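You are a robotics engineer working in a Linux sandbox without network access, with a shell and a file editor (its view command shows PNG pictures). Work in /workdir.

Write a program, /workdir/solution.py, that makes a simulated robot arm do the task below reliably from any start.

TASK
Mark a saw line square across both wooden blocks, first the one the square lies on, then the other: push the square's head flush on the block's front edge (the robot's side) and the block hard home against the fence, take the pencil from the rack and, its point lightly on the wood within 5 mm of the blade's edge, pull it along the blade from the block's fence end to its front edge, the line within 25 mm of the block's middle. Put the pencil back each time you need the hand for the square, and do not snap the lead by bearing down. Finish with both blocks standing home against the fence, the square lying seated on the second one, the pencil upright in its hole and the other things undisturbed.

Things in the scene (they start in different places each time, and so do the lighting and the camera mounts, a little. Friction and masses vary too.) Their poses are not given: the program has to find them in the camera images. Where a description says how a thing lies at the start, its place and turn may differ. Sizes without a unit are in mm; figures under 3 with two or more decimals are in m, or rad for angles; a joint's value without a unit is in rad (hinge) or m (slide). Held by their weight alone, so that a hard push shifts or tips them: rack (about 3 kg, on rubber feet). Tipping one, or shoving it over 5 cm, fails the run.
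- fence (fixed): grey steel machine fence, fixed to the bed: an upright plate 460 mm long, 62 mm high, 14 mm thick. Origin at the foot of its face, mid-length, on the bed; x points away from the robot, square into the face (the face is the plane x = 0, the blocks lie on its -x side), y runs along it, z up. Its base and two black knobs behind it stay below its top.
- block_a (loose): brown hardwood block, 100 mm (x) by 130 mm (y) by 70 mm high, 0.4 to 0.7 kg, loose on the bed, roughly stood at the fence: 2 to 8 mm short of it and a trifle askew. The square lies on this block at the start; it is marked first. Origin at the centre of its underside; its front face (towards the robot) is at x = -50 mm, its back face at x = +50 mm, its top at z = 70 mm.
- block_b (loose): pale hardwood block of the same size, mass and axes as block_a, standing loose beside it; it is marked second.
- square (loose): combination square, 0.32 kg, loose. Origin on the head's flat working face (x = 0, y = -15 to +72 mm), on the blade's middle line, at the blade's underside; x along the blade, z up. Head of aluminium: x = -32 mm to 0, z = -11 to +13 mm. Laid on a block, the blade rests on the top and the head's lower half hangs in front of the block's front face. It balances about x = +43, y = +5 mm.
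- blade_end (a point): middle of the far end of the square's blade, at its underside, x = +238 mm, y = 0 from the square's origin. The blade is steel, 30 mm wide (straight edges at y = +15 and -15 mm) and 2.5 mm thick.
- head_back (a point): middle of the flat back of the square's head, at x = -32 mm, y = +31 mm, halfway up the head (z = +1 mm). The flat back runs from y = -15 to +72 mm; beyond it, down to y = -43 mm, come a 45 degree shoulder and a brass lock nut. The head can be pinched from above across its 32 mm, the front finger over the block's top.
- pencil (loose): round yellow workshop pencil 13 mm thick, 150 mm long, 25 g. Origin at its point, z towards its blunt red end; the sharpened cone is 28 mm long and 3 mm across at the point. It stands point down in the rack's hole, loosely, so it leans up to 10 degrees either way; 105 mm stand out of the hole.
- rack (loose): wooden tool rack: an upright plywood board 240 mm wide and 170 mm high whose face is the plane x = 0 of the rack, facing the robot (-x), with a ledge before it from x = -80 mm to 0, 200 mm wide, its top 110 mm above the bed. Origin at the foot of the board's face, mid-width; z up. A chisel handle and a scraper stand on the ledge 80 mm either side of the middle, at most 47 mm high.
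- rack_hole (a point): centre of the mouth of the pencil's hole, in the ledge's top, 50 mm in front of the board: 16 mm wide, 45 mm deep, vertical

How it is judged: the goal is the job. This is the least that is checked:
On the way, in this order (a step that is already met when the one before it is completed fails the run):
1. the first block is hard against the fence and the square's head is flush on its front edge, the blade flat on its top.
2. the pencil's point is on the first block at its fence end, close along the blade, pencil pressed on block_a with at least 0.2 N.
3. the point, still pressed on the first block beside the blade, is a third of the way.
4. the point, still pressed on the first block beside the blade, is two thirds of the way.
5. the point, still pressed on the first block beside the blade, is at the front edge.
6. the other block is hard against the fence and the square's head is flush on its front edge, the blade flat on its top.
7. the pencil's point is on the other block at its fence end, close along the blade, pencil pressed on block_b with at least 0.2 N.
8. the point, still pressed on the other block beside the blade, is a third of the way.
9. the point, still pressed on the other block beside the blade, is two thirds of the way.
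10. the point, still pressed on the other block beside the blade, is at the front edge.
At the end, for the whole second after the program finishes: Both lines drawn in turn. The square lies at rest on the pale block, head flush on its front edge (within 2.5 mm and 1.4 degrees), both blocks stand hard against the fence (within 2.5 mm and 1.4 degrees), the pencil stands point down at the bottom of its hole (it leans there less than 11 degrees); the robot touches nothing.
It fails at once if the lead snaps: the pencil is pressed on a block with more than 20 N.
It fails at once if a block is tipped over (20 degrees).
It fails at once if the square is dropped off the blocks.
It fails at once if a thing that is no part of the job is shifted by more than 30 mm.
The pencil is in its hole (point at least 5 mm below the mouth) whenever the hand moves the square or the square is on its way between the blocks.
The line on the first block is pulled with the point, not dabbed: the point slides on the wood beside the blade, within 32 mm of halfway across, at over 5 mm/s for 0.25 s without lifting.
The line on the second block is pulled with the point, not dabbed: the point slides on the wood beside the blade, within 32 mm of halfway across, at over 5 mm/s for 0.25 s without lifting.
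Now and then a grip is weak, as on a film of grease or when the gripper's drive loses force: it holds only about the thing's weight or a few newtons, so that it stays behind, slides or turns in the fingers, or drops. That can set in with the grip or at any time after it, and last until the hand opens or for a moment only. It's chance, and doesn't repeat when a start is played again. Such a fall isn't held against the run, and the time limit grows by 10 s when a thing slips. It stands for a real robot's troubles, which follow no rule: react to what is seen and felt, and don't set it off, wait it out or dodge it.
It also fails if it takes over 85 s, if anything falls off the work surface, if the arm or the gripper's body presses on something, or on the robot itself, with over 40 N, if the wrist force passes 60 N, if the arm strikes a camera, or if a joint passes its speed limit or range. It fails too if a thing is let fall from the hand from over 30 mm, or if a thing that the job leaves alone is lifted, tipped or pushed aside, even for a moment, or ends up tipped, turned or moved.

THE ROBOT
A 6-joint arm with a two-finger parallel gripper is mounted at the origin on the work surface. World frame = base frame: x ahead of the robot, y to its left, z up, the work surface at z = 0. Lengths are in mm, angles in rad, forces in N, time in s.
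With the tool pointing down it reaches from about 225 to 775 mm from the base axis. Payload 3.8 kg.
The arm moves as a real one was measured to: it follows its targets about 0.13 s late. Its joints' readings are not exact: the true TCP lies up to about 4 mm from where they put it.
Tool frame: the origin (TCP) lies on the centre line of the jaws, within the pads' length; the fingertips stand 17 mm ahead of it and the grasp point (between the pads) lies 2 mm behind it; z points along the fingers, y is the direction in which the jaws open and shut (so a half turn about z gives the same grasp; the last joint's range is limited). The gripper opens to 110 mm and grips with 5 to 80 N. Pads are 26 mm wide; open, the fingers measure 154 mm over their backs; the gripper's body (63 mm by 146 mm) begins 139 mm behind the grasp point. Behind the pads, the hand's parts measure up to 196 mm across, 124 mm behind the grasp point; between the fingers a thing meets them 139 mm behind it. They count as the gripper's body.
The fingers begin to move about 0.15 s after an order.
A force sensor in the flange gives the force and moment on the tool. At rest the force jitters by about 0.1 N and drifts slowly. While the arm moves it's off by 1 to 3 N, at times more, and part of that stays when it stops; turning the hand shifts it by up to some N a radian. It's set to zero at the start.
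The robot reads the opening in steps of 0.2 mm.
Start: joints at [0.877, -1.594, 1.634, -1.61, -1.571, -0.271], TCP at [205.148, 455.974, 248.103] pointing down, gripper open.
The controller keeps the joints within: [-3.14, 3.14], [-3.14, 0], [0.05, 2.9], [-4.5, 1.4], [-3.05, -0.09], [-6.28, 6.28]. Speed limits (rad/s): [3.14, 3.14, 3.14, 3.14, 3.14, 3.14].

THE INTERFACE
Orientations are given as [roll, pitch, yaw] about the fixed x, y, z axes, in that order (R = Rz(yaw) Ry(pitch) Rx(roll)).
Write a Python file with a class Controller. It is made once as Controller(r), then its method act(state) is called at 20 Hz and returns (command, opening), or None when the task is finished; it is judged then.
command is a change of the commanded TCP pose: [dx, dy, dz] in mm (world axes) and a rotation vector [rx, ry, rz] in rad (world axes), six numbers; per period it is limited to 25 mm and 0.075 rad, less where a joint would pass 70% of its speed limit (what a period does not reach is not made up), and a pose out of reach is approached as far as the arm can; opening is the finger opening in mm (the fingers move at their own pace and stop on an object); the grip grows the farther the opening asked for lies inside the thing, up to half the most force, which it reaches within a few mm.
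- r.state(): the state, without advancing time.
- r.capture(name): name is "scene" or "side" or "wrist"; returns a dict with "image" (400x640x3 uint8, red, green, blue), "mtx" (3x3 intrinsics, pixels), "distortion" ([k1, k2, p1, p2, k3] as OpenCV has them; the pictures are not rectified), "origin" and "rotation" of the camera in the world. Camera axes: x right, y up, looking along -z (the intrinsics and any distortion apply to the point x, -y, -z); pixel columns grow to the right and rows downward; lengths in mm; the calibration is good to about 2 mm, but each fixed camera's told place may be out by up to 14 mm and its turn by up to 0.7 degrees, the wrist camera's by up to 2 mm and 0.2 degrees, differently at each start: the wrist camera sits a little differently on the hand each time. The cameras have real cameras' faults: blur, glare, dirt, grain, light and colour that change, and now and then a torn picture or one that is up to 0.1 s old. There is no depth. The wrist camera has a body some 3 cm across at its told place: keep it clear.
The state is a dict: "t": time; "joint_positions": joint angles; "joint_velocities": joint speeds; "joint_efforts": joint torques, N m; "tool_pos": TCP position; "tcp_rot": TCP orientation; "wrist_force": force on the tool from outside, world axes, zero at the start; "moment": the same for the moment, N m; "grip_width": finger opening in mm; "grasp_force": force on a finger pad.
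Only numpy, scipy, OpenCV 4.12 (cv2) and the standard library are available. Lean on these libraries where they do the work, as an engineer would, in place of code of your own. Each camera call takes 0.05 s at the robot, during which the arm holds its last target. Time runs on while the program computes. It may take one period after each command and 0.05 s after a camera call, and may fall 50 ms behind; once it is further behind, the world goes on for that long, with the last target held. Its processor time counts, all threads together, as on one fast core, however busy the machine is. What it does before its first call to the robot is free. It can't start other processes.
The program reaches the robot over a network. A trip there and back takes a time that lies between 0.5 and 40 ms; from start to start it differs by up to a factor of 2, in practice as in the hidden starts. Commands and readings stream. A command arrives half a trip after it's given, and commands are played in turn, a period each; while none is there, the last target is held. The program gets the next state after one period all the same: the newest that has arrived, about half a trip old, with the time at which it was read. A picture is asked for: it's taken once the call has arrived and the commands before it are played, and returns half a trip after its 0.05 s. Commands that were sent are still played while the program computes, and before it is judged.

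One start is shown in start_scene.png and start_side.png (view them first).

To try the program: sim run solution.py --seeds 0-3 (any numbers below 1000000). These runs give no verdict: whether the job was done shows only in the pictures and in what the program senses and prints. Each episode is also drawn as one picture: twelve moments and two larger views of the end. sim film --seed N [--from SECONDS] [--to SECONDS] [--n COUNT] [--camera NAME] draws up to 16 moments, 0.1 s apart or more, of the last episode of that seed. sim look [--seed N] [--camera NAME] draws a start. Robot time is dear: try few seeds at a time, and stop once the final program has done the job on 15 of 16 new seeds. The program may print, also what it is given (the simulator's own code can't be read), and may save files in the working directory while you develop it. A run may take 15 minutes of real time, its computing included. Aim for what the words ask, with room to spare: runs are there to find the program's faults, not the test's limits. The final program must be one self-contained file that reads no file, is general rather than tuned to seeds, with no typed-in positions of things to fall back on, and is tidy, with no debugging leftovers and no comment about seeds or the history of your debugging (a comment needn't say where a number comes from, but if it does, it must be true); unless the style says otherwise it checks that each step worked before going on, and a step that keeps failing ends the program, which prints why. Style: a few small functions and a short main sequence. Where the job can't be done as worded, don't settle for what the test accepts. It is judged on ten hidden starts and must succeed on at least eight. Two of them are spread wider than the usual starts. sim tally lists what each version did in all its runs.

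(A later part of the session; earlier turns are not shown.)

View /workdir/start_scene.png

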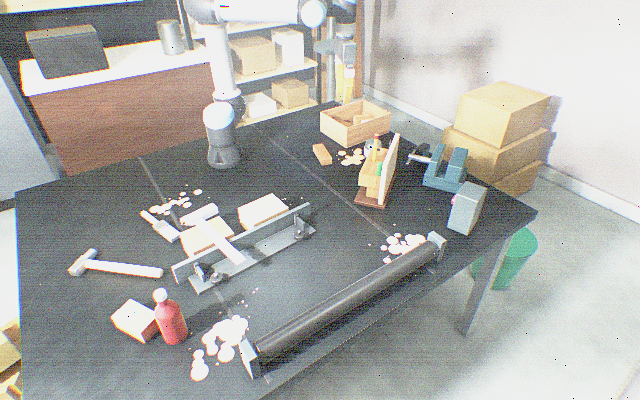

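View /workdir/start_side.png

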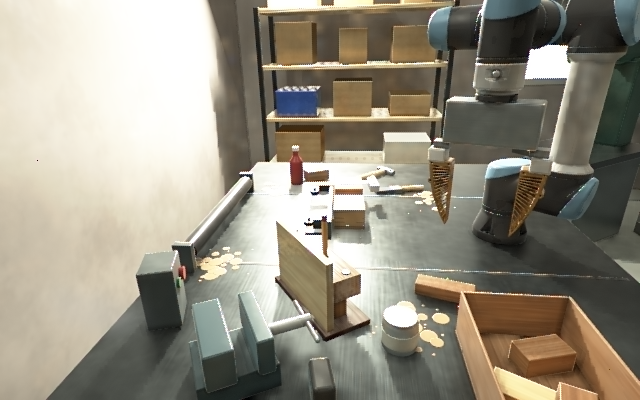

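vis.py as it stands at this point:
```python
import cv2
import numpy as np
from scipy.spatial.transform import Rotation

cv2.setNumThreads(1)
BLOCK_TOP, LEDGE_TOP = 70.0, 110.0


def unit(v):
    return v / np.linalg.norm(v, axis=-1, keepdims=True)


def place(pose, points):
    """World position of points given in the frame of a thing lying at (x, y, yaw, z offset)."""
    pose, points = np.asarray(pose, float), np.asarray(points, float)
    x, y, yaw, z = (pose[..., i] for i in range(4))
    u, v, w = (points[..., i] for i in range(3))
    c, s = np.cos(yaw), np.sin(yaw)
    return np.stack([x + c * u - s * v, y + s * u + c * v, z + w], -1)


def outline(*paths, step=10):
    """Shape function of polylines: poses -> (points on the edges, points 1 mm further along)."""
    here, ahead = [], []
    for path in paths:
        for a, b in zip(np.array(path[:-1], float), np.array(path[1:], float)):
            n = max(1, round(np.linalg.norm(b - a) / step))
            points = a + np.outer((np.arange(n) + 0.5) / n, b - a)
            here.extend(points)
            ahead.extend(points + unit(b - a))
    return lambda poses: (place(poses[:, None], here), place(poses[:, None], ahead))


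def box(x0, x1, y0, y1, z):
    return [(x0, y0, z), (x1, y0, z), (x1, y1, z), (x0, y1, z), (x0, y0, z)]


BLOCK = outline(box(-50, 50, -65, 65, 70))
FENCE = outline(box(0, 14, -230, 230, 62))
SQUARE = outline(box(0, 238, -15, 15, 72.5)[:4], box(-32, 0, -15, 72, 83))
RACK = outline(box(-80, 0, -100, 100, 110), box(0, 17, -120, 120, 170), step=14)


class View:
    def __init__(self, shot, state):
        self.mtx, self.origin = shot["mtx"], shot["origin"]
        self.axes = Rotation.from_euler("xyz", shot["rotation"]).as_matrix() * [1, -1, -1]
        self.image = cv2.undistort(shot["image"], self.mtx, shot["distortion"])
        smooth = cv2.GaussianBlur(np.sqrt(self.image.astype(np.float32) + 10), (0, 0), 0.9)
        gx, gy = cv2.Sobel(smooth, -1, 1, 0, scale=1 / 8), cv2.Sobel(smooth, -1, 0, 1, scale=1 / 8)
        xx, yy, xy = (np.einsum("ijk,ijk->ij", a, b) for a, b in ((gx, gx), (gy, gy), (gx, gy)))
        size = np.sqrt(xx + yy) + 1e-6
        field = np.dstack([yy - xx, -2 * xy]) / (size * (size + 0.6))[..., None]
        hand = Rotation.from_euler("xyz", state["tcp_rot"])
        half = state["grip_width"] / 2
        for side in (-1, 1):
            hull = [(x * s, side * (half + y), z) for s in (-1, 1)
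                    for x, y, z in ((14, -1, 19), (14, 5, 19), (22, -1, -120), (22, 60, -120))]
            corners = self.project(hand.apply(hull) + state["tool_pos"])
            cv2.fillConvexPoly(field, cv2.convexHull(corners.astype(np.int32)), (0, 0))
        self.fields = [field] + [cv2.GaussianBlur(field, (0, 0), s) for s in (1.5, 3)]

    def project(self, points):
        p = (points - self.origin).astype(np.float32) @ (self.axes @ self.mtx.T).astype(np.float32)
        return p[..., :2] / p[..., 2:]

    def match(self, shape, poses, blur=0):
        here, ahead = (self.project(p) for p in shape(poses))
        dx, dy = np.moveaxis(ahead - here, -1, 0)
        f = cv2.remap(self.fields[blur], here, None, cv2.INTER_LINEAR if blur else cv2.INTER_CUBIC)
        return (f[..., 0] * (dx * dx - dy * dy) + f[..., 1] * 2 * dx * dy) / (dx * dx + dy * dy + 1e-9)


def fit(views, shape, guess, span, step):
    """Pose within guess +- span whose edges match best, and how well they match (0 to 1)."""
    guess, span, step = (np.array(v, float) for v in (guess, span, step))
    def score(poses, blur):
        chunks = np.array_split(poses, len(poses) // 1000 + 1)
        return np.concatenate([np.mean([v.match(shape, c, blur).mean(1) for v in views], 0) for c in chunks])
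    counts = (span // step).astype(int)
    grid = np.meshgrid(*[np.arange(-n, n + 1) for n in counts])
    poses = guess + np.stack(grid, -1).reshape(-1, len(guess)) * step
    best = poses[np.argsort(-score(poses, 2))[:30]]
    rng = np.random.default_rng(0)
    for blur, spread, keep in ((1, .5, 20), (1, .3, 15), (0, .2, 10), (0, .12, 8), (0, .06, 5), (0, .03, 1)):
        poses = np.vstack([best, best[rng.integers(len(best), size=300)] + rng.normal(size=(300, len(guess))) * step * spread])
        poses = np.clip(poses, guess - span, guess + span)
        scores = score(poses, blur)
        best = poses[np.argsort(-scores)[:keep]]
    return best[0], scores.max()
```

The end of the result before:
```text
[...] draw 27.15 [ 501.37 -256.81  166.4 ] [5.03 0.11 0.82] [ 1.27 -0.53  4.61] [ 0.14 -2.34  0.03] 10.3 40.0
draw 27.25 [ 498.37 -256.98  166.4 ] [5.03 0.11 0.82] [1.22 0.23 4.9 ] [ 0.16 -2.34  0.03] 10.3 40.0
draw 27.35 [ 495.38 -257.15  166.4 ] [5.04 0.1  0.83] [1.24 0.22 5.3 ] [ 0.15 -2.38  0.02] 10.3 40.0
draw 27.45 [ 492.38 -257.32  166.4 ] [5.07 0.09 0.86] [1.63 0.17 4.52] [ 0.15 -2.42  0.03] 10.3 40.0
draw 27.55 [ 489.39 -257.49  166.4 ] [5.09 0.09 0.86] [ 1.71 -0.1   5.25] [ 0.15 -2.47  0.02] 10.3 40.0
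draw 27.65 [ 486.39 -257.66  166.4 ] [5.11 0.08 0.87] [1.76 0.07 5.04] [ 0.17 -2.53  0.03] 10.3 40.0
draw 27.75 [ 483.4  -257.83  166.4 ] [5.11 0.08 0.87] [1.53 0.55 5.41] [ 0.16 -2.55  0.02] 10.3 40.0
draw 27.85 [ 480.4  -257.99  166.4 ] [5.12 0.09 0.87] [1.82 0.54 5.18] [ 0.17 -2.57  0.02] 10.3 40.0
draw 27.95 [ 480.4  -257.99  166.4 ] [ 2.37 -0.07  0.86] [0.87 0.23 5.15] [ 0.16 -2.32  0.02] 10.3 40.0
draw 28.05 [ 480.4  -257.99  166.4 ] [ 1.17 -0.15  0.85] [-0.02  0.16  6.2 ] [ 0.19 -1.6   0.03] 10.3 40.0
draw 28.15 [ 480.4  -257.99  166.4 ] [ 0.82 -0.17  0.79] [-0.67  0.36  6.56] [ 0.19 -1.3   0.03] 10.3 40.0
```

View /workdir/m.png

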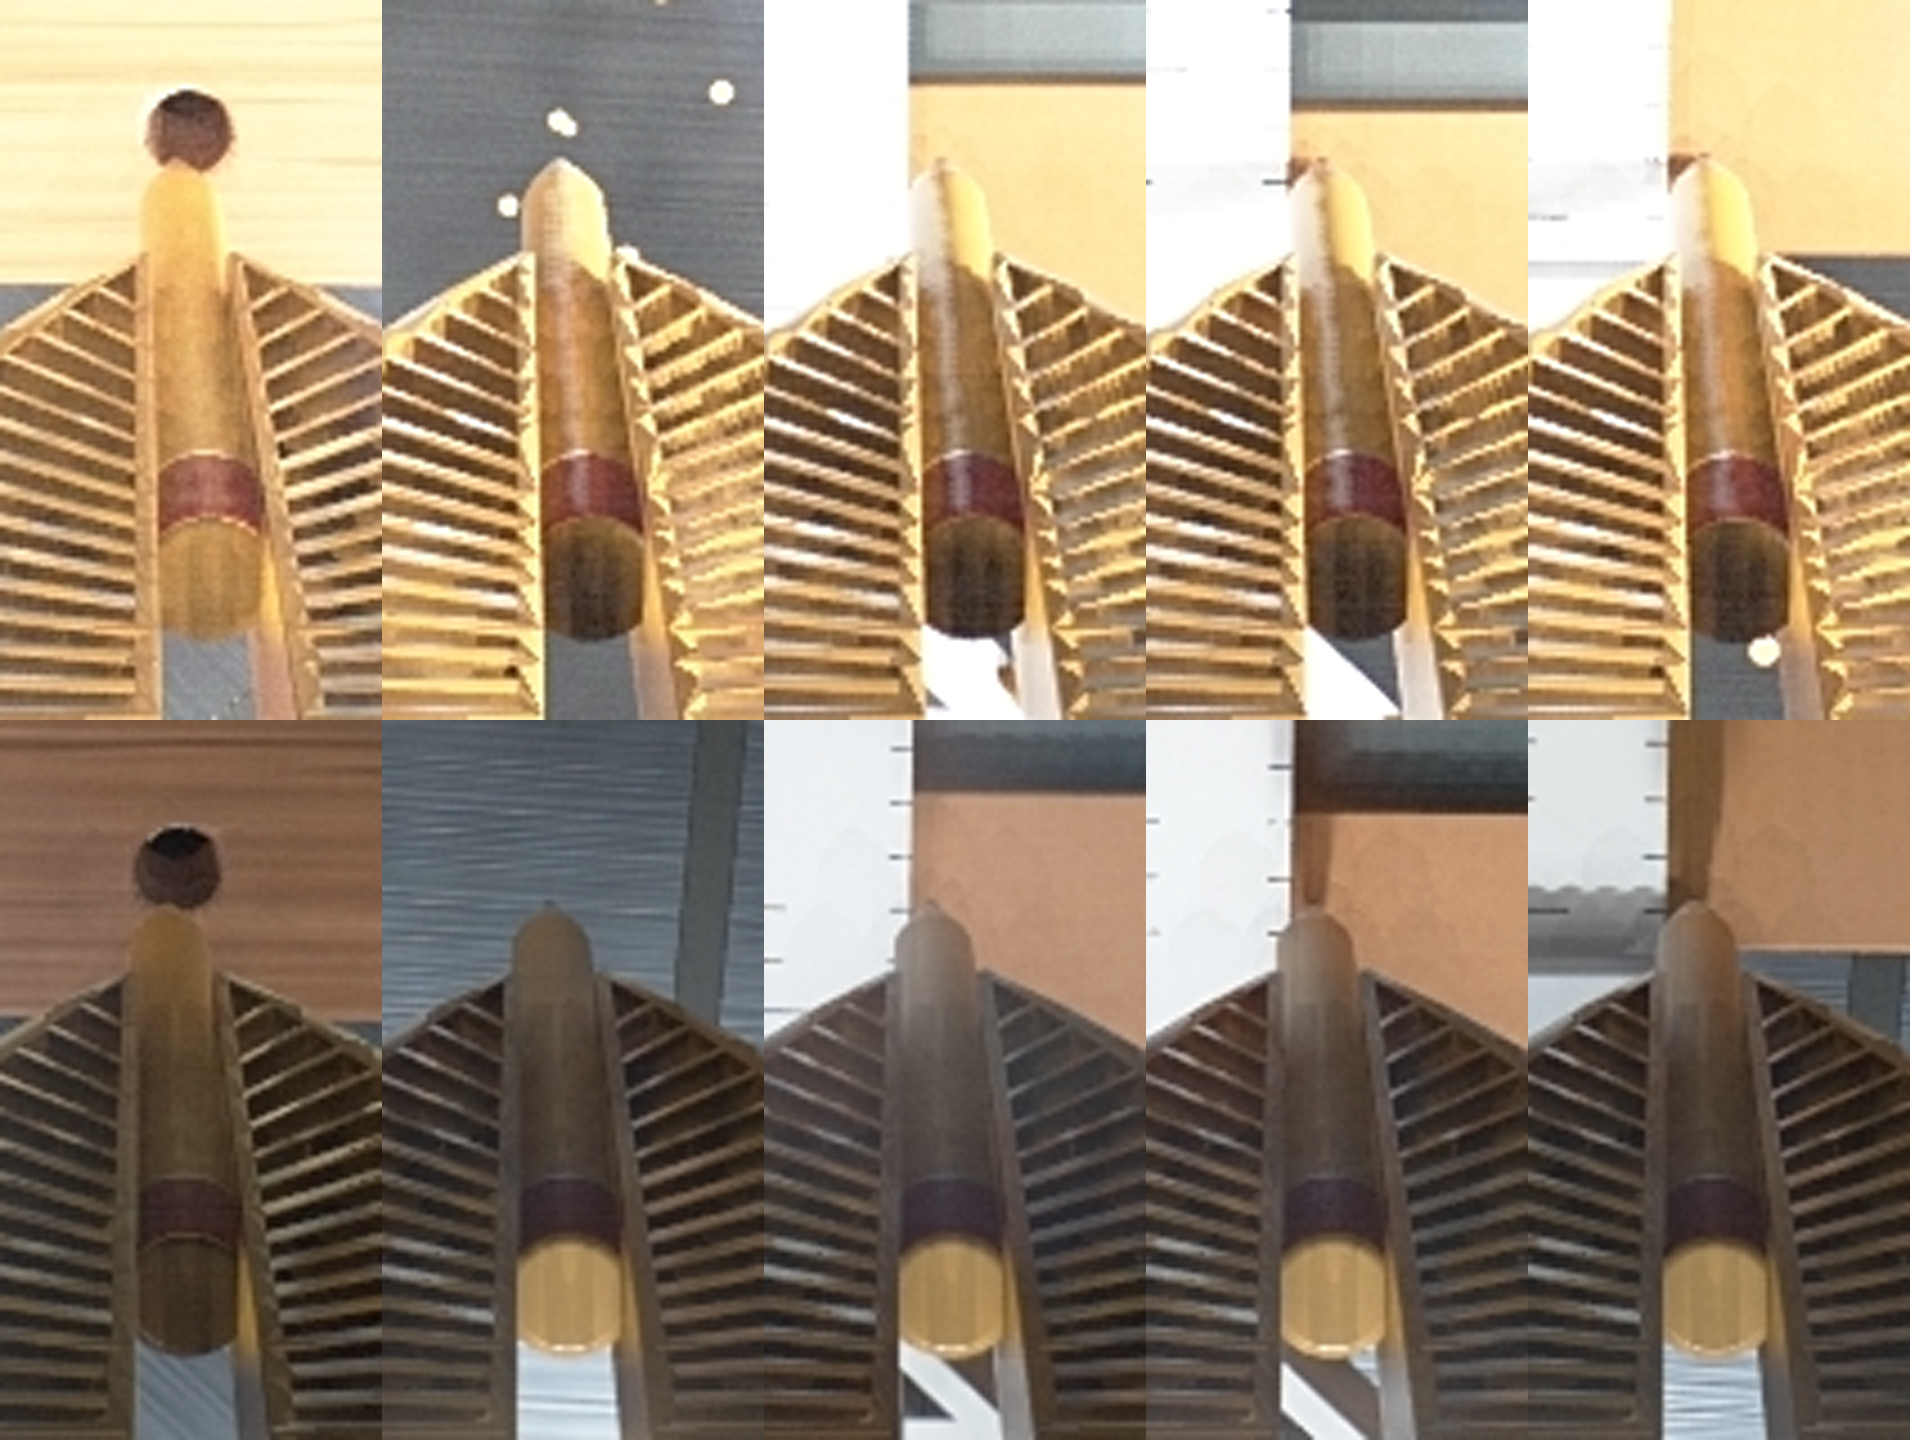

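```bash
cd /workdir; cat > solution.py <<'E'
"""Mark a square line across two blocks with a combination square and a pencil.

Things are found by fitting their known edges to wrist-camera pictures; contacts are found by force.
A lying thing's pose is (x, y, yaw, z offset). Steps are generators of commands, one per period.
"""
import cv2
import numpy as np
from scipy.ndimage import uniform_filter1d
from scipy.spatial.transform import Rotation

cv2.setNumThreads(1)

RATE = 20
UP = np.array([0.0, 0.0, 1.0])
FINGERTIP = 17        # ahead of the TCP
FLANGE = 270          # about how far the force sensor lies behind the TCP
BLOCK_TOP = 70
HOLE = np.array([-50.0, 0.0, 110.0])   # mouth, in the rack's frame
HEAD_GRIP = (-16, 33)                  # in the square's frame
BLADE_MIDDLE = 6      # from the block's middle; the line then lies 12 mm to the other side
LINE = -15 - 3.3      # the point's track, in the square's frame
PENCIL_GRIP = 100     # from the point
DRAG = 2.0            # friction kept up at the point: too little to pull a block off the fence
TRAVEL = 262          # TCP height that clears the standing pencil
TRIES = 4


class Failed(Exception):
    """A step did not work and may be tried again."""


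class GaveUp(Exception):
    """The job cannot go on."""


def require(condition, complaint):
    if not condition:
        raise Failed(complaint)


# ---------------------------------------------------------------- geometry

def unit(v):
    return v / np.linalg.norm(v, axis=-1, keepdims=True)


def down(yaw):
    return Rotation.from_euler("xyz", [np.pi, 0, yaw])


def ahead_of(pose):
    return np.array([np.cos(pose[2]), np.sin(pose[2]), 0])


def place(pose, points):
    """World position of points given in a lying thing's frame."""
    x, y, yaw, z = np.moveaxis(np.asarray(pose, float), -1, 0)
    u, v, w = np.moveaxis(np.asarray(points, float), -1, 0)
    c, s = np.cos(yaw), np.sin(yaw)
    return np.stack([x + c * u - s * v, y + s * u + c * v, z + w], -1)


def shifted(pose, x, y):
    return np.r_[place(pose, [x, y, 0])[:2], pose[2:]]


def box(x0, x1, y0, y1, z):
    return [(x0, y0, z), (x1, y0, z), (x1, y1, z), (x0, y1, z), (x0, y0, z)]


def ring(x, y, z, radius):
    return [(x + radius * np.cos(a), y + radius * np.sin(a), z) for a in np.linspace(0, 2 * np.pi, 11)]


def edge_samples(paths, spacing):
    """Pairs of points, 1 mm apart, spread along polylines."""
    pairs = []
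    for path in np.array(paths, object) if False else paths:
        for a, b in zip(np.array(path[:-1], float), np.array(path[1:], float)):
            n = max(1, round(np.linalg.norm(b - a) / spacing))
            pairs += [(p, p + unit(b - a)) for p in a + np.outer((np.arange(n) + 0.5) / n, b - a)]
    return np.array(pairs)


def lying(*paths, spacing=10):
    """Shape of a lying thing: a function from poses to its edge samples in the world."""
    samples = edge_samples(paths, spacing)
    return lambda poses: place(poses[:, None, None], samples)


BLOCK = lying(box(-50, 50, -65, 65, 70))
FENCE = lying(box(0, 14, -230, 230, 62))
SQUARE = lying(box(0, 238, -15, 15, 72.5)[:4], box(-32, 0, -15, 72, 83), box(-32, 0, -15, 72, 83))
RACK = lying(box(-80, 0, -100, 100, 110), box(0, 15.5, -120, 120, 170), ring(-55, 80, 110, 10), spacing=14)


def arc(height, first, last, count):
    return [(6.5 * np.cos(a), 6.5 * np.sin(a), height) for a in np.radians(np.linspace(first, last, count))]


def sides(low, high):
    return [[(0, y, low), (0, y, high)] for y in (-6.5, 6.5)]


# The pencil's edges, z along it and x towards the camera: end face, red band, flanks, cone.
PENCIL_END = [arc(150, 0, 360, 15), arc(138, -80, 80, 8)]
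PENCIL_CONE = [arc(28, 40, 90, 3), arc(28, -90, -40, 3)] + [[(1, s, 0), (4.6, 4.6 * s, 28)] for s in (-1, 1)]
STANDING_EDGES = edge_samples(PENCIL_END + sides(50, 150), 8)
HELD_EDGES = edge_samples(PENCIL_END + PENCIL_CONE + sides(28, 76), 6)


def pencil_edges(samples, point, axis, eye):
    across = unit(np.cross(axis, eye - point))
    frame = np.stack([np.cross(across, axis), across, axis], 1)
    return point[:, None, None] + np.einsum("mki,nij->nmkj", samples, frame, optimize=True)


def standing(poses):
    """Point and axis of the pencil in its hole, from (pivot x, y, z, slope x, y)."""
    axis = unit(np.c_[poses[:, 3:], np.ones(len(poses))])
    return poses[:, :3] - 37 * axis, axis


def held(poses):
    """Point and axis of the pencil in the tool frame, from (x, y, length sticking out, turn)."""
    x, y, length, turn = poses.T
    axis = -np.c_[np.sin(turn), 0 * turn, np.cos(turn)]
    return np.c_[x, y, 0 * x] - length[:, None] * axis, axis


# ---------------------------------------------------------------- vision

class View:
    """A wrist picture as a field of edge directions, with the fingers blanked out."""

    def __init__(self, shots, state):
        shot = shots[-1]
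        self.mtx, self.eye = shot["mtx"], shot["origin"]
        self.axes = Rotation.from_euler("xyz", shot["rotation"]).as_matrix() * [1, -1, -1]
        self.tcp, self.hand = state["tool_pos"], Rotation.from_euler("xyz", state["tcp_rot"])
        a, b, c = (s["image"] for s in shots)
        median = np.maximum(np.minimum(a, b), np.minimum(np.maximum(a, b), c))
        self.image = cv2.undistort(median, self.mtx, shot["distortion"])
        smooth = cv2.GaussianBlur(np.sqrt(self.image.astype(np.float32) + 10), (0, 0), 0.9)
        gx, gy = cv2.Sobel(smooth, -1, 1, 0, scale=1 / 8), cv2.Sobel(smooth, -1, 0, 1, scale=1 / 8)
        xx, yy, xy = (np.einsum("ijk,ijk->ij", p, q) for p, q in ((gx, gx), (gy, gy), (gx, gy)))
        size = np.sqrt(xx + yy) + 1e-6
        field = np.dstack([yy - xx, -2 * xy]) / (size * (size + 0.6))[..., None]
        for side in (-1, 1):
            finger = [(x * s, side * (state["grip_width"] / 2 + y), z) for s in (-1, 1)
                      for x, y, z in ((14, 0, 19), (14, 5, 19), (22, 0, -120), (22, 60, -120))]
            corners = self.project(self.hand.apply(finger) + self.tcp).astype(np.int32)
            cv2.fillConvexPoly(field, cv2.convexHull(corners), (0, 0))
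        self.fields = [field] + [cv2.GaussianBlur(field, (0, 0), sigma) for sigma in (1.5, 3)]

    def project(self, points):
        p = (points - self.eye).reshape(-1, 3) @ self.axes @ self.mtx.T
        return (p[:, :2] / p[:, 2:]).astype(np.float32).reshape(*points.shape[:-1], 2)

    def match(self, shape, poses, blur=0):
        """For each pose, how well the shape's edges lie along the picture's (1 at best)."""
        pixels = self.project(shape(poses))
        dx, dy = np.moveaxis(pixels[:, :, 1] - pixels[:, :, 0], -1, 0)
        f = cv2.remap(self.fields[blur], pixels[:, :, 0].copy(), None, cv2.INTER_LINEAR if blur else cv2.INTER_CUBIC)
        return np.mean((f[..., 0] * (dx * dx - dy * dy) + f[..., 1] * 2 * dx * dy) / (dx * dx + dy * dy + 1e-9), 1)

    def fit(self, shape, guess, span, step):
        """Best (match, pose) within guess +- span: a grid search, then ever finer sampling."""
        guess, span, step = (np.array(v, float) for v in (guess, span, step))
        grid = np.meshgrid(*[np.arange(-n, n + 1) for n in (span // step).astype(int)])
        poses = guess + np.stack(grid, -1).reshape(-1, len(guess)) * step
        scores = np.concatenate([self.match(shape, p, 2) for p in np.array_split(poses, len(poses) // 500 + 1)])
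        rng = np.random.default_rng(0)
        for keep, spread, blur in ((30, .5, 1), (20, .3, 1), (15, .2, 0), (10, .12, 0), (8, .06, 0), (5, .03, 0)):
            best = poses[np.argsort(-scores)[:keep]]
            near = rng.choice(best, 300) + rng.normal(size=(300, len(guess))) * step * spread
            poses = np.clip(np.vstack([best, near]), guess - span, guess + span)
            scores = self.match(shape, poses, blur)
        return scores.max(), poses[scores.argmax()]

    def find(self, name, shape, guess, span, step, least=0.25):
        score, pose = self.fit(shape, guess, span, step)
        require(score > least, f"the {name} is not seen")
        return pose

    def standing_pencil(self, rack):
        pose = self.find("pencil", lambda p: pencil_edges(STANDING_EDGES, *standing(p), self.eye),
                         np.r_[place(rack, HOLE - 8 * UP), 0, 0], [2, 2, 0, .2, .2], [2, 2, 1, .02, .02], 0.2)
        return [v[0] for v in standing(pose[None])]

    def held_pencil(self, guess, span):
        def shape(poses):
            point, axis = held(poses)
            return pencil_edges(HELD_EDGES, self.hand.apply(point) + self.tcp, self.hand.apply(axis), self.eye)
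        return self.fit(shape, guess, span, [2, 1.5, 3, .03])


# ---------------------------------------------------------------- motion

class Arm:
    """The commanded pose and opening, the latest state, and the moves built on them."""

    def __init__(self, robot):
        self.robot, self.state = robot, robot.state()
        self.pos = np.array(self.state["tool_pos"])
        self.rot = Rotation.from_euler("xyz", self.state["tcp_rot"])
        self.opening = 110

    def step(self, pos, rot=None):
        rot = self.rot if rot is None else rot
        command = np.r_[pos - self.pos, (rot * self.rot.inv()).as_rotvec()]
        self.pos, self.rot = np.array(pos), rot
        yield command, self.opening

    def wait(self, seconds):
        for _ in range(round(seconds * RATE)):
            yield from self.step(self.pos)

    def grip(self, opening, seconds):
        self.opening = opening
        yield from self.wait(seconds)

    def move(self, *waypoints, speed=420):
        """Pass through (position, orientation) waypoints, rounding the corners."""
        start = self.rot
        knots = np.array([np.r_[p, (r * start.inv()).as_rotvec()] for p, r in ((self.pos, start), *waypoints)])
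        legs = np.linalg.norm(np.diff(knots, axis=0).reshape(-1, 2, 3), axis=2)
        times = np.r_[0, np.cumsum(np.max(legs / [speed, 1.3], axis=1) + 1e-6)] * RATE
        ticks = np.arange(-1, np.ceil(times[-1]) + 3)
        path = np.array([np.interp(ticks, times, k) for k in knots.T])
        for q in uniform_filter1d(path, 5, mode="nearest").T:
            yield from self.step(q[:3], Rotation.from_rotvec(q[3:]) * start)

    def shift(self, offset, speed=420):
        yield from self.move((self.pos + offset, self.rot), speed=speed)

    def feel(self, direction, distance, speed, force):
        """Advance until something resists with the given force; False if nothing does."""
        free = self.state["wrist_force"]
        count = int(np.ceil(distance / speed * RATE))
        for _ in range(count):
            if (free - self.state["wrist_force"]) @ direction > force:
                return True
            yield from self.step(self.pos + direction * distance / count)
        return False

    def look(self):
        """Come to rest and take three pictures, whose median is free of tears."""
        yield from self.wait(0.2)
        shots = [self.robot.capture("wrist") for _ in range(3)]
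        self.state = self.robot.state()
        return View(shots, self.state)


def persist(step, *args):
    """Run a step, again if it fails; give up if it keeps failing."""
    for _ in range(TRIES):
        try:
            return (yield from step(*args))
        except Failed as why:
            print(f"{step.__name__}: {why}")
    raise GaveUp(f"{step.__name__} failed {TRIES} times")


# ---------------------------------------------------------------- finding things

class Bench:
    """What is known of the things: their poses, and the height error of the arm's readings."""
    rack = fence = blocks = square = None
    level = 0.0


def survey_rack(arm, bench):
    height = max(400, arm.pos[2] + 50)
    yield from arm.move(([440, 345, height], down(0.7 - np.pi)))
    view = yield from arm.look()
    bench.rack = view.find("rack", RACK, [500, 380, .7, 0], [180, 200, .56, 0], [10, 10, .07, 1], 0.35)


def survey_blocks(arm, bench):
    yield from arm.move(([470, -50, arm.pos[2] + 20], down(np.pi)))
    view = yield from arm.look()
    one = view.find("block", BLOCK, [510, -50, 0, 0], [160, 360, .4, 0], [8, 8, .08, 1], 0.4)
    score, other = max((view.fit(BLOCK, shifted(one, 0, y), [25, 100, .12, 0], [6, 6, .06, 1]) for y in (-235, 235)),
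                       key=lambda f: f[0])
    require(score > 0.35, "the second block is not seen")
    middle = shifted((one + other) / 2, 55, 0)
    bench.fence = view.find("fence", FENCE, middle, [12, 48, .08, 0], [3, 8, .015, 1])
    fits = [view.fit(SQUARE, shifted(b, -70, 0), [30, 55, .45, 0], [6, 6, .04, 1]) for b in (one, other)]
    first = int(fits[1][0] > fits[0][0])
    require(fits[first][0] > 0.3, "the square is not seen")
    bench.square, bench.blocks = fits[first][1], [(one, other)[first], (other, one)[first]]


def sight_square(arm, bench):
    """Look at the square from close above, the jaws turned for its head."""
    arm.opening = 110
    above = place(bench.square, [0, -30, 170])
    turn = down(bench.square[2] - np.pi / 2)
    rise = np.r_[arm.pos[:2], max(arm.pos[2], 125)]
    high = arm.pos + 0.7 * (above - arm.pos) * [1, 1, 0]
    yield from arm.move((rise, arm.rot), *[(high, turn)] * int(arm.pos[2] > 200), (above, turn))
    view = yield from arm.look()
    bench.square[3] = bench.level
    bench.square = view.find("square", SQUARE, bench.square, [24, 24, .2, 0], [4, 4, .025, 1])
    return view


def is_seated(view, bench):
    """The head lies one block's depth from the fence and parallel to it: all is flush and home."""
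    bench.fence[3] = bench.level
    fence = view.find("fence", FENCE, bench.fence, [6, 4, .02, 0], [2, 4, .007, 1], 0.1)
    gap = (place(fence, [0, 0, 0]) - place(bench.square, [0, 0, 0])) @ ahead_of(fence) - 100
    return abs(gap) < 2 and abs(bench.square[2] - bench.fence[2]) < np.radians(1)


# ---------------------------------------------------------------- the square

def grip_square(arm, bench):
    """Feel for the block's top with the front finger, then pinch the head just above it."""
    turn = down(bench.square[2] - np.pi / 2)
    spot = place(bench.square, [*HEAD_GRIP, BLOCK_TOP + FINGERTIP])
    yield from arm.move((spot + 35 * UP, turn), (spot + 5 * UP, turn), speed=250)
    yield from arm.wait(0.2)
    empty = arm.state["moment"]
    if (yield from arm.feel(-UP, 12, 12, 3)):
        bench.level = arm.state["tool_pos"][2] + 0.4 - BLOCK_TOP - FINGERTIP
    yield from arm.move((np.r_[spot[:2], bench.level + BLOCK_TOP + FINGERTIP + 2.2], turn))
    yield from arm.grip(38, 0.3)
    yield from arm.grip(20, 0.35)
    return empty


def carries_square(arm, empty):
    """The whole square's weight, hanging out ahead of the grip, shows in the wrist's moment."""
    lever = (arm.state["moment"] - empty) @ -arm.rot.apply([1, 0, 0])
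    return 27 < arm.state["grip_width"] < 34 and arm.state["grasp_force"] > 20 and lever > 0.11


def carry_square(arm, bench, block):
    """Set the square down on a block, square to the fence and a little short of the front edge."""
    empty = yield from grip_square(arm, bench)
    rest, back = arm.pos, -ahead_of(bench.fence)
    yield from arm.shift(8 * UP)
    yield from arm.wait(0.25)
    if not carries_square(arm, empty):
        yield from arm.move((rest, arm.rot))
        yield from arm.grip(60, 0.4)
        raise Failed("the square did not come up with the hand")
    goal = shifted(block, -55, BLADE_MIDDLE)
    goal[2:] = bench.fence[2], 0
    spot, turn = place(goal, [*HEAD_GRIP, rest[2]]), down(goal[2] - np.pi / 2)
    clear = arm.pos + back * max(0, (spot - arm.pos) @ back + 4)
    yield from arm.move((clear, arm.rot), (spot + 8 * UP + 4 * back, turn), (spot + 8 * UP, turn), speed=250)
    yield from arm.move((spot, turn))
    yield from arm.wait(0.1)
    yield from arm.grip(39, 0.35)
    bench.square = goal


def push_home(arm, bench):
    """With the rear finger, push the loose square's head, and the block with it, against the fence."""
    forward = ahead_of(bench.fence)
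    start = arm.pos
    stopped = yield from arm.feel(forward, 36, 15, 16)
    yield from arm.wait(0.15)
    bench.square = shifted(bench.square, (arm.pos - start) @ forward - 8, 0)
    yield from arm.shift(-7 * forward)
    require(stopped, "the push met no fence")


def seat_square(arm, bench, block):
    yield from sight_square(arm, bench)
    yield from carry_square(arm, bench, block)
    yield from push_home(arm, bench)
    view = yield from sight_square(arm, bench)
    block[:] = shifted(bench.square, 50, (block[:2] - bench.square[:2]) @ np.cross(UP, ahead_of(bench.square))[:2])
    require(is_seated(view, bench), "the square is not flush, or the block not home")


# ---------------------------------------------------------------- the pencil

def holding(grip, point, yaw):
    """Hand pose that holds the pencil upright with its point at the given place."""
    turn = down(yaw - np.pi) * Rotation.from_rotvec([0, -grip[3], 0])
    return point - turn.apply(held(grip[None])[0][0]), turn


def sight_pencil(arm, bench):
    arm.opening = 110
    turn = down(bench.rack[2] - np.pi)
    yield from arm.move((np.r_[arm.pos[:2], TRAVEL], arm.rot), (place(bench.rack, [-32, 0, TRAVEL]), turn))
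    view = yield from arm.look()
    bench.rack[3] = 0
    bench.rack = view.find("rack", RACK, bench.rack, [10, 10, .05, 2], [3, 3, .02, 2], 0.2)
    return view.standing_pencil(bench.rack)


def take_pencil(arm, bench):
    """Grip the pencil along its lean and draw it out; returns how it sits in the hand."""
    point, axis = yield from sight_pencil(arm, bench)
    turn = Rotation.align_vectors([axis], [UP])[0] * arm.rot
    arm.opening = 44
    yield from arm.move((point + 185 * axis, turn), (point + PENCIL_GRIP * axis, turn), speed=250)
    yield from arm.wait(0.1)
    yield from arm.grip(18, 0.15)
    yield from arm.grip(0, 0.35)
    yield from arm.shift(25 * axis, speed=150)
    view = yield from arm.look()
    score, grip = view.held_pencil([0, 0, PENCIL_GRIP, 0], [2, 3, 30, .06])
    if not (score > 0.2 and abs(grip[2] - PENCIL_GRIP) < 8 and arm.state["grasp_force"] > 20):
        yield from arm.shift(-20 * axis if abs(grip[2] - PENCIL_GRIP) < 8 else 0 * axis, speed=100)
        yield from arm.grip(44, 0.4)
        raise Failed("the pencil did not come up with the hand")
    yield from arm.move((arm.pos + 50 * axis, turn), holding(grip, place(bench.rack, [-110, 0, 138]), bench.rack[2]), speed=250)
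    return grip


def sight_grip(arm, grip):
    """Measure, in place, how the pencil sits in the hand; the point should be over the bare bed."""
    view = yield from arm.look()
    if arm.state["grip_width"] < 6:
        raise GaveUp("the pencil has dropped from the hand")
    _, rough = view.held_pencil([0, grip[1], PENCIL_GRIP, 0], [2, 0, 42, .6])
    score, grip[:] = view.held_pencil(rough, [2, 3, 3, .03])
    require(score > 0.2, "the pencil is not seen in the hand")
    return view


def stroke(arm, direction, length):
    """Pull the pressed point along, holding its friction steady. True if it stayed on the wood."""
    yield from arm.wait(0.1)
    force, moment = arm.state["wrist_force"], arm.state["moment"]
    require((yield from arm.feel(-UP, 16, 7, 2)), "the point found no wood")
    surface = arm.state["tool_pos"][2]
    yield from arm.step(np.r_[arm.pos[:2], surface - 0.1])
    yield from arm.wait(0.3)
    count, drags = round(length / 40 * RATE), []
    for i in range(count + 3):
        drag = (arm.state["moment"] - moment) @ np.cross(UP, direction) * 1000 / (FLANGE + PENCIL_GRIP)
        load = max(drag, (arm.state["wrist_force"] - force)[2] / 3)
        drags.append(drag)
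        require(arm.pos[2] > surface - 2, "the pencil gives way in the fingers")
        lift = 0.025 * (load - DRAG) * (i > 3)
        yield from arm.step(arm.pos + direction * length / count * (i < count) + lift * UP)
    yield from arm.wait(0.1)
    require(min(drags[6:-3]) > 0.3, "the point skipped")


def draw_line(arm, bench, grip):
    square = bench.square
    yield from arm.move(holding(grip, place(square, [-65, LINE, 120]), square[2]))
    view = yield from sight_grip(arm, grip)
    square = view.find("square", SQUARE, square, [6, 6, .03, 0], [2, 2, .01, 1], 0.15)
    hover = np.array([96.5, LINE, BLOCK_TOP + 9])
    yield from arm.move(holding(grip, place(square, [20, LINE, 110]), square[2]),
                        holding(grip, place(square, hover), square[2]), speed=250)
    view = yield from arm.look()
    bench.square = square = view.find("square", SQUARE, square, [1, 4, .02, 0], [1, 1.5, .007, 1], 0.15)
    yield from arm.move(holding(grip, place(square, hover), square[2]))
    try:
        yield from stroke(arm, -ahead_of(square), 93.5)
        view = yield from arm.look()
    except Failed:
        yield from arm.shift(45 * UP)
        raise
    yield from arm.shift(45 * UP)


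def return_pencil(arm, bench, grip):
    rack = bench.rack
    yield from arm.move(holding(grip, place(rack, [-125, 0, 135]), rack[2]))
    yield from sight_grip(arm, grip)
    yield from arm.move(holding(grip, place(rack, HOLE + 25 * UP), rack[2]),
                        holding(grip, place(rack, HOLE + 7 * UP), rack[2]), speed=200)
    yield from arm.wait(0.2)
    if (yield from arm.feel(-UP, 18, 25, 6)) or (yield from arm.feel(-UP, 26, 45, 12)):
        yield from arm.shift(UP * (holding(grip, place(rack, HOLE + 25 * UP), rack[2])[0] - arm.pos)[2])
        raise Failed("the pencil does not go into its hole")
    yield from arm.wait(0.15)
    yield from arm.grip(44, 0.35)
    yield from arm.move((np.r_[arm.pos[:2], TRAVEL], arm.rot), speed=300)


def mark_block(arm, bench, block):
    yield from persist(seat_square, arm, bench, block)
    grip = yield from persist(take_pencil, arm, bench)
    try:
        yield from draw_line(arm, bench, grip)
    except Failed:
        yield from persist(return_pencil, arm, bench, grip)
        raise
    yield from persist(return_pencil, arm, bench, grip)


def job(arm):
    bench = Bench()
    try:
        yield from persist(survey_rack, arm, bench)
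        yield from persist(survey_blocks, arm, bench)
        for block in bench.blocks:
            yield from persist(mark_block, arm, bench, block)
        yield from sight_pencil(arm, bench)
        view = yield from sight_square(arm, bench)
        print("done", is_seated(view, bench))
    except GaveUp as why:
        print(f"Stopped: {why}")


class Controller:
    def __init__(self, robot):
        self.arm = Arm(robot)
        self.commands = job(self.arm)

    def act(self, state):
        self.arm.state = state
        return next(self.commands, None)
E
cat > t3.py <<'E'
from solution import *
import solution as S,pickle,glob,time
np.set_printoptions(precision=3,suppress=True)
out=[]
for f in sorted(glob.glob('d/e*.pkl')):
    D=pickle.load(open(f,'rb'))[0]; row=[]
    for i in (11,12,13,14,15,16):
        v=View([D[i][1]]*3,D[i][2]); t=time.process_time()
        _,r=v.held_pencil([0,0,100,0],[2,3,42,.6]); s,g=v.held_pencil(r,[2,3,3,.03])
        p,a=held(g[None]); pt,ax=v.hand.apply(p)+v.tcp,v.hand.apply(a)
        H=np.arange(130,146,.5)
        h=H[np.argmax([v.match(lambda _:pencil_edges(edge_samples([arc(h,-80,80,8)],6),pt,ax,v.eye),g[None])[0] for h in H])]
        print(i,s,g,p,h,time.process_time()-t)
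        im=cv2.resize(v.image,None,fx=4,fy=4,interpolation=cv2.INTER_CUBIC)
        m=cv2.resize((np.abs(v.fields[0]).sum(2)==0).astype(np.uint8),None,fx=4,fy=4,interpolation=0); im[m>0]//=2
        for q in v.project(pencil_edges(HELD_EDGES,pt,ax,v.eye))[0,:,0]: cv2.circle(im,tuple(int(x) for x in (q*4+1.5).round()),1,(0,0,255),-1)
        row.append(im[680:1320,1170:1490])
    out.append(np.hstack(row))
cv2.imwrite('m.png',np.vstack(out)[...,::-1])
E
python3 t3.py
```

View /workdir/m.png

```text
11 0.23371994 [ -2.521  -1.786 131.739   0.113] [[ 12.291  -1.786 130.904]] 142.5 0.10187359499999993
12 0.32028326 [ -3.998  -2.829 144.955  -0.015] [[ -6.126  -2.829 144.939]] 135.0 0.09518432399999988
13 0.32020164 [-3.276  0.575 94.553 -0.003] [[-3.527  0.575 94.553]] 137.5 0.09726193499999991
14 0.197257 [-0.888 -2.084 55.2   -0.078] [[-5.215 -2.084 55.03 ]] 137.0 0.09597766499999993
15 0.2077327 [ 4.    -2.11  60.997 -0.136] [[-4.268 -2.11  60.434]] 138.5 0.09017824900000004
16 0.23219739 [ 1.123 -2.224 56.598  0.076] [[ 5.401 -2.224 56.436]] 138.0 0.09291929199999993
11 0.1934252 [-2.078  1.863 90.485  0.062] [[ 3.511  1.863 90.312]] 138.0 0.0886587379999999
12 0.2488373 [ -3.38   -0.495 133.001  -0.016] [[ -5.462  -0.495 132.985]] 140.5 0.0887203879999996
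13 0.26911634 [-2.003  2.318 93.237  0.033] [[ 1.047  2.318 93.188]] 137.5 0.09224686099999957
14 0.23008107 [ 0.87   2.063 99.391  0.03 ] [[ 3.83   2.063 99.347]] 136.5 0.08888284899999999
15 0.2485764 [ 3.95   2.588 77.488 -0.176] [[-9.653  2.588 76.285]] 137.5 0.0920538409999998
16 0.30167717 [  3.853   1.145 119.258  -0.599] [[-63.385   1.145  98.496]] 138.5 0.0932213420000001
```

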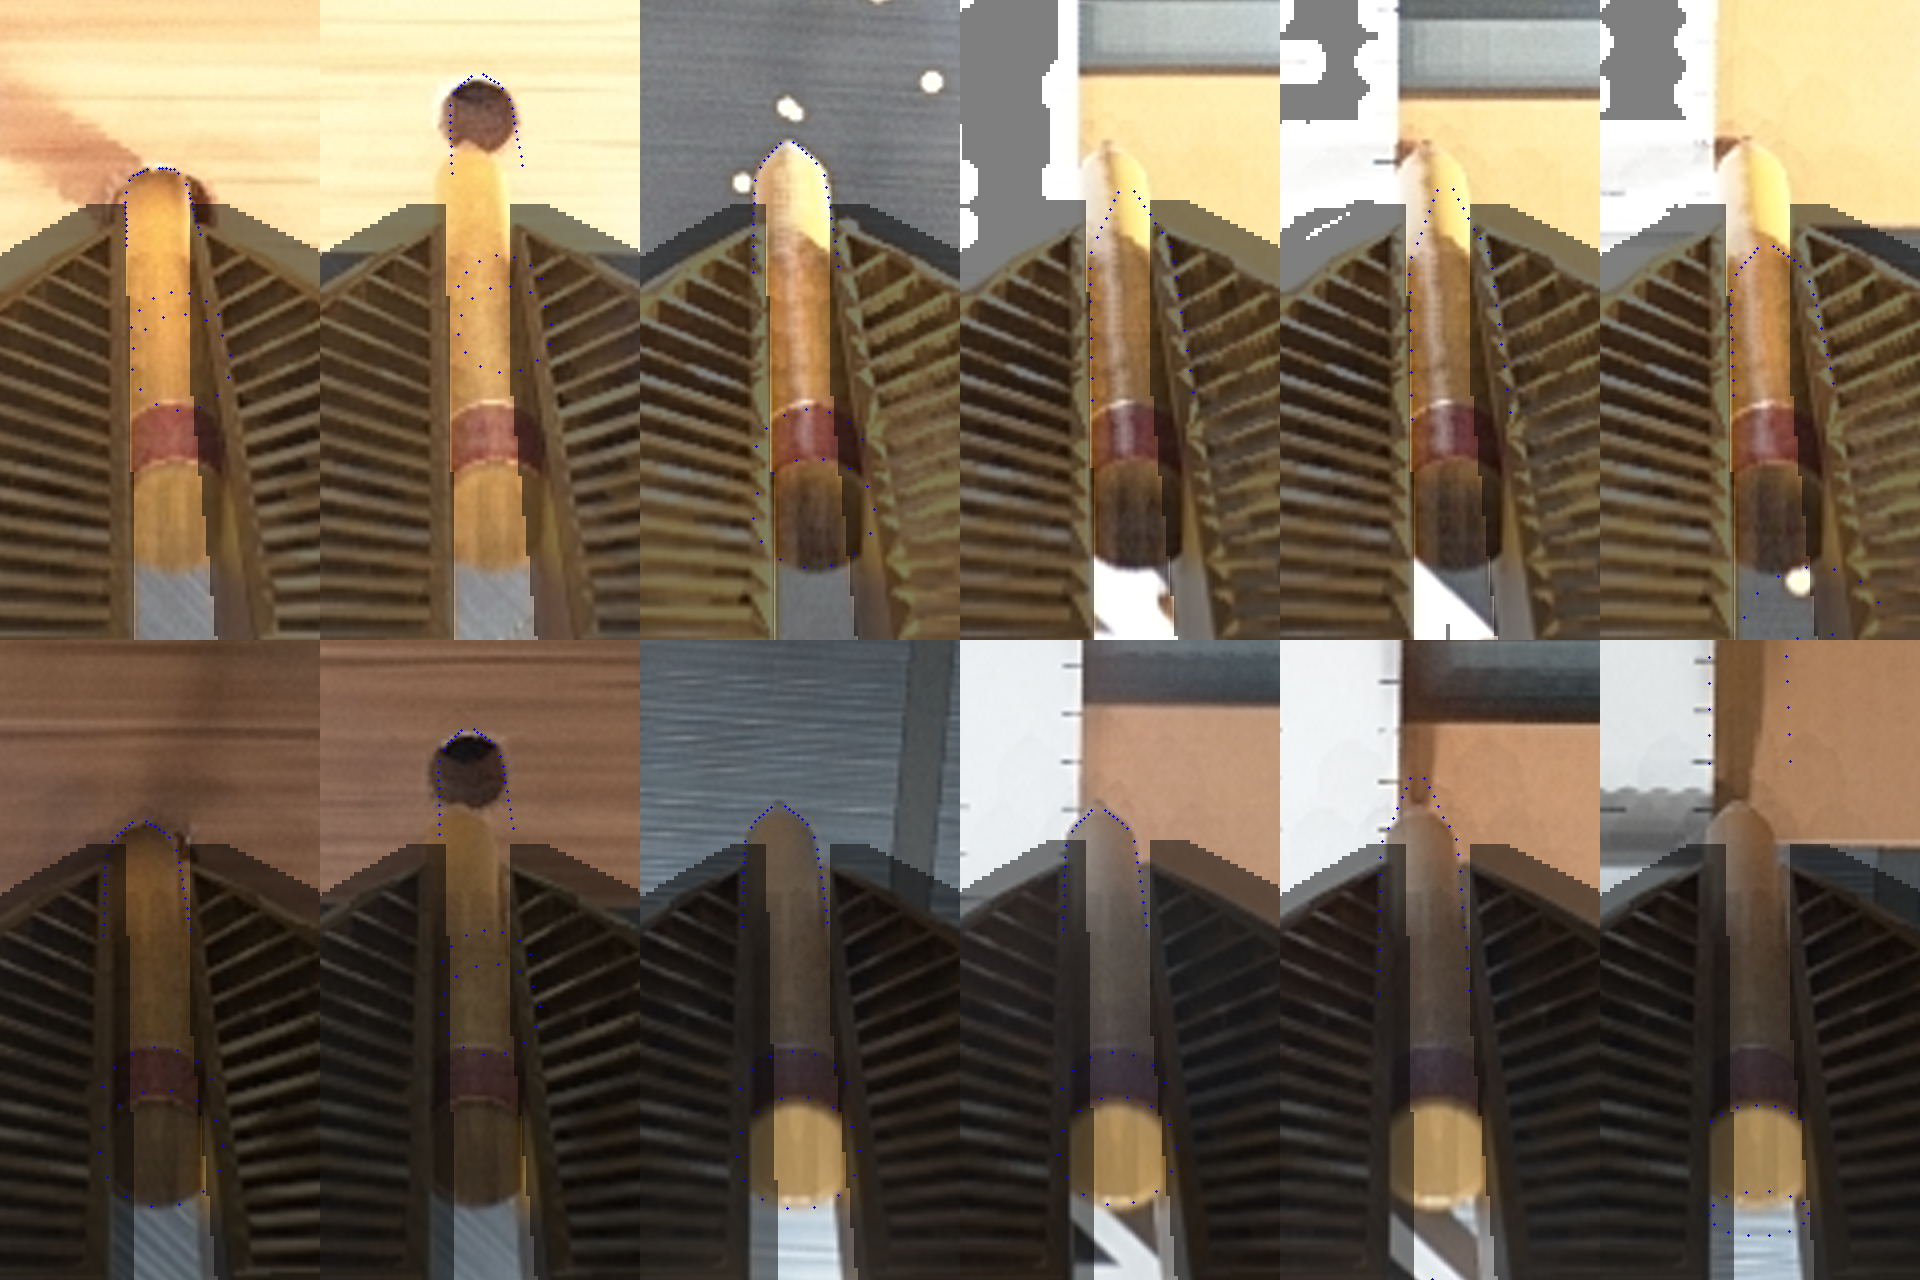

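```bash
cd /workdir; python3 - <<'E'
s=open('solution.py').read()
s=s.replace("for path in np.array(paths, object) if False else paths:","for path in paths:")
s=s.replace("""PENCIL_END = [arc(150, 0, 360, 15), arc(138, -80, 80, 8)]
""","""PENCIL_END = [arc(138, -60, 60, 11), arc(150, -60, 60, 11), arc(150, 120, 240, 11)]
""")
s=s.replace("""STANDING_EDGES = edge_samples(PENCIL_END + sides(50, 150), 8)
HELD_EDGES = edge_samples(PENCIL_END + PENCIL_CONE + sides(28, 76), 6)
""","""STANDING_EDGES = edge_samples([arc(150, 0, 360, 17), arc(138, -80, 80, 7)] + sides(50, 150), 8)
END_EDGES = edge_samples(PENCIL_END, 8)
HELD_EDGES = edge_samples(PENCIL_END + PENCIL_CONE + sides(28, 60), 7)
""")
s=s.replace("((14, 0, 19), (14, 5, 19), (22, 0, -120), (22, 60, -120))","((13, 2, 18), (13, 5, 18), (22, 2, -120), (22, 60, -120))")
s=s.replace("def held_pencil(self, guess, span):","def held_pencil(self, edges, guess, span):").replace("pencil_edges(HELD_EDGES, self.hand","pencil_edges(edges, self.hand")
s=s.replace("view.held_pencil([0, 0, PENCIL_GRIP, 0], [2, 3, 30, .06])","view.held_pencil(END_EDGES, [0, 0, PENCIL_GRIP, 0], [0, 3, 30, 0])")
s=s.replace("""view.held_pencil([0, grip[1], PENCIL_GRIP, 0], [2, 0, 42, .6])""","""view.held_pencil(HELD_EDGES, [0, grip[1], PENCIL_GRIP, 0], [0, 1.5, 42, .6])""")
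s=s.replace("view.held_pencil(rough, [2, 3, 3, .03])","view.held_pencil(HELD_EDGES, rough, [15 * abs(rough[3]), 3, 3, .03])")
s=s.replace("bench.rack[3] = 0\n","bench.rack[3] = bench.level\n").replace("[10, 10, .05, 2], [3, 3, .02, 2]","[10, 10, .05, 0], [3, 3, .02, 1]")
open('solution.py','w').write(s)
s=open('t3.py').read()
s=s.replace("_,r=v.held_pencil([0,0,100,0],[2,3,42,.6]); s,g=v.held_pencil(r,[2,3,3,.03])","e=v.held_pencil(END_EDGES,[0,0,100,0],[0,3,30,0]); print(e); _,r=v.held_pencil(HELD_EDGES,[0,e[1][1],100,0],[0,1.5,42,.6]); s,g=v.held_pencil(HELD_EDGES,r,[15*abs(r[3]),3,3,.03])")
open('t3.py','w').write(s)
E
python3 t3.py
cat > dev_tail.py <<'E'

# ---- development logging
import pickle, time, sys
np.set_printoptions(precision=3, suppress=True, linewidth=200)
LOG = dict(views=[], ticks=[], msg=[])
_print = print
def print(*a):
    LOG['msg'].append(' '.join(str(x) for x in a)); _print(f"[{ARM[0].state['t']:.1f}]", *a)
ARM = [None]
def stack(g):
    n = []
    while g is not None and hasattr(g, 'gi_code'):
        if g.gi_code.co_name not in ('persist', 'step', 'job'): n.append(g.gi_code.co_name)
        g = g.gi_yieldfrom
    return n
_vi = View.__init__
def vi(s, shots, state):
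    _vi(s, shots, state); f = sys._getframe(2)
    s.rec = dict(shots=shots, state=state, who=f.f_code.co_name, fits=[]); LOG['views'].append(s.rec)
View.__init__ = vi
_fit = View.fit
def fit_(s, shape, guess, span, step):
    sc, p = _fit(s, shape, guess, span, step)
    nm = {BLOCK: 'block', FENCE: 'fence', SQUARE: 'square', RACK: 'rack'}.get(shape, 'pencil')
    s.rec['fits'].append((nm, sc, p.copy(), s.project(shape(p[None]))[0, :, 0], np.array(guess, float)))
    return sc, p
View.fit = fit_
_act = Controller.act
def act(s, st):
    ARM[0] = s.arm
    try: c = _act(s, st)
    except Exception:
        import traceback; print(traceback.format_exc()); c = None
    LOG['ticks'].append((stack(s.commands), s.arm.pos.copy(), st))
    if c is None or (len(LOG['ticks']) % 100 == 0 and False):
        key = ''.join('%02x' % x for x in LOG['views'][0]['shots'][0]['image'][5, 5]) + '_%d' % (time.time_ns() % 10**6)
        pickle.dump(LOG, open(f'd/r_{key}.pkl', 'wb')); print('log', key)
    return c
Controller.act = act
E
cat > rep.py <<'E'
import pickle,sys,cv2,numpy as np
np.set_printoptions(precision=2,suppress=True,linewidth=200)
L=pickle.load(open(f'd/r_{sys.argv[1]}.pkl','rb'))
mode=sys.argv[2]
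if mode=='fits':
    for i,v in enumerate(L['views']):
        print(i,'%.1f'%v['state']['t'],v['who'],' | '.join('%s %.2f %s'%(n,s,' '.join('%.3f'%x if abs(x)<1 else '%.1f'%x for x in p)) for n,s,p,_,_ in v['fits']))
if mode=='time':
    last=None
    for st,p,s in L['ticks']:
        k=[x for x in st if x not in('move','wait','look','shift','grip','feel')]
        if k!=last: print('%.1f'%s['t'],k); last=k
if mode=='ticks':
    for i,(st,p,s) in enumerate(L['ticks']):
        if float(sys.argv[3])<=s['t']<=float(sys.argv[4]) and i%int(sys.argv[5] if len(sys.argv)>5 else 1)==0: print('%.2f'%s['t'],st[-2:],p,s['tool_pos']-p,s['wrist_force'],s['moment'],round(s['grip_width'],1),round(s['grasp_force'],1))
if mode=='pics':
    ix=[int(x) for x in sys.argv[3:]] or range(len(L['views'])); I=[]
    for i in ix:
        v=L['views'][i]; c=v['shots'][-1]; im=cv2.undistort(c['image'],c['mtx'],c['distortion'])[...,::-1].copy()
        for n,s,p,px,_ in v['fits']:
            for q in px: cv2.circle(im,tuple(int(x) for x in q.round()),0 if n=='pencil' else 1,(255,0,0) if n!='fence' else (0,255,0),-1)
        cv2.putText(im,'%d %s %.1f'%(i,v['who'],v['state']['t']),(5,20),0,.6,(0,0,255),2); I.append(im)
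    w=3 if len(I)<10 else 4
    while len(I)%w: I.append(I[0]*0)
    cv2.imwrite('m.png',np.vstack([np.hstack(I[i:i+w]) for i in range(0,len(I),w)]))
E
cat solution.py dev_tail.py > dev.py; sim run dev.py --seeds 2-3
```

```text
(np.float32(0.28620014), array([  0.   ,   0.051, 101.413,   0.   ]))
11 0.30186778 [-0.339 -0.427 98.747  0.022] [[ 1.794 -0.427 98.724]] 136.5 0.047596855999999965
(np.float32(0.26374814), array([  0.   ,   0.076, 101.355,   0.   ]))
12 0.2920422 [ -0.084   0.193 101.751  -0.006] [[ -0.701   0.193 101.749]] 137.0 0.04637309599999995
(np.float32(0.2196167), array([ 0.   , -0.754, 99.573,  0.   ]))
13 0.38514715 [ -0.217   0.114 101.477  -0.013] [[ -1.544   0.114 101.469]] 137.0 0.044913384
(np.float32(0.3211659), array([  0.   ,  -0.065, 100.513,   0.   ]))
14 0.36183456 [ 0.373  0.434 85.259  0.137] [[11.986  0.434 84.465]] 137.5 0.04784499699999989
(np.float32(0.2560398), array([  0.   ,  -0.063, 100.682,   0.   ]))
15 0.25082082 [ 2.313  0.47  60.617 -0.156] [[-7.086  0.47  59.884]] 138.5 0.047315156000000025
(np.float32(0.2522929), array([ 0.   , -0.858, 99.492,  0.   ]))
16 0.27092516 [ 1.712 -1.311 83.431  0.132] [[12.723 -1.311 82.701]] 132.5 0.04637762499999987
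(np.float32(0.3037877), array([  0.   ,   2.284, 101.544,   0.   ]))
11 0.25501367 [-0.727  2.399 94.493  0.051] [[ 4.078  2.399 94.371]] 137.5 0.04834060700000009
(np.float32(0.28008258), array([  0.   ,   2.354, 101.501,   0.   ]))
12 0.27220938 [ -1.659   1.514 107.398  -0.141] [[-16.755   1.514 106.332]] 137.0 0.04699171599999996
(np.float32(0.34224892), array([  0.   ,   2.165, 100.624,   0.   ]))
13 0.341404 [-0.268  2.134 98.118  0.019] [[ 1.625  2.134 98.1  ]] 136.5 0.04699948700000012
(np.float32(0.39298943), array([  0.   ,   1.987, 100.132,   0.   ]))
14 0.3505984 [ 0.472  2.027 98.518  0.028] [[ 3.263  2.027 98.479]] 136.5 0.04798436699999997
(np.float32(0.37535527), array([  0.   ,   2.177, 100.617,   0.   ]))
15 0.31340218 [ -1.104   1.975 105.233  -0.087] [[-10.298   1.975 104.831]] 137.0 0.04824395700000039
(np.float32(0.33789864), array([  0.   ,   1.923, 100.692,   0.   ]))
16 0.3522096 [  2.867   0.837 117.908  -0.605] [[-64.229   0.837  96.956]] 138.5 0.0472347270000002
seed 2: ran (83.3 s, 1.44 s of it while the program computed)
  peaks (forces smoothed over 0.04 s; joint_speed as a share of its limit): {'wrist_N': 36.35, 'joint_speed': 0.56}
  printed:
    [13.0] seat_square: the square is not flush, or the block not home
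    [20.0] seat_square: the square is not flush, or the block not home
    [27.0] seat_square: the square is not flush, or the block not home
    [63.2] seat_square: the square is not flush, or the block not home
    [67.5] seat_square: the square did not come up with the hand
    [74.8] seat_square: the square is not flush, or the block not home
    [81.9] seat_square: the square is not flush, or the block not home
    [81.9] Stopped: seat_square failed 4 times
    [81.9] log 72716c_683336
seed 3: ran (35.01 s, 1.06 s of it while the program computed)
  peaks (forces smoothed over 0.04 s; joint_speed as a share of its limit): {'wrist_N': 35.05, 'joint_speed': 0.46}
  printed:
    [12.4] seat_square: the square is not flush, or the block not home
    [19.5] seat_square: the square is not flush, or the block not home
    [26.5] seat_square: the square is not flush, or the block not home
    [33.6] seat_square: the square is not flush, or the block not home
    [33.6] Stopped: seat_square failed 4 times
    [33.6] log 54504f_697881
seed 2 drawn, picture: /workdir/pics/film_11_2.png
seed 3 drawn, picture: /workdir/pics/film_11_3.png
2 run
```

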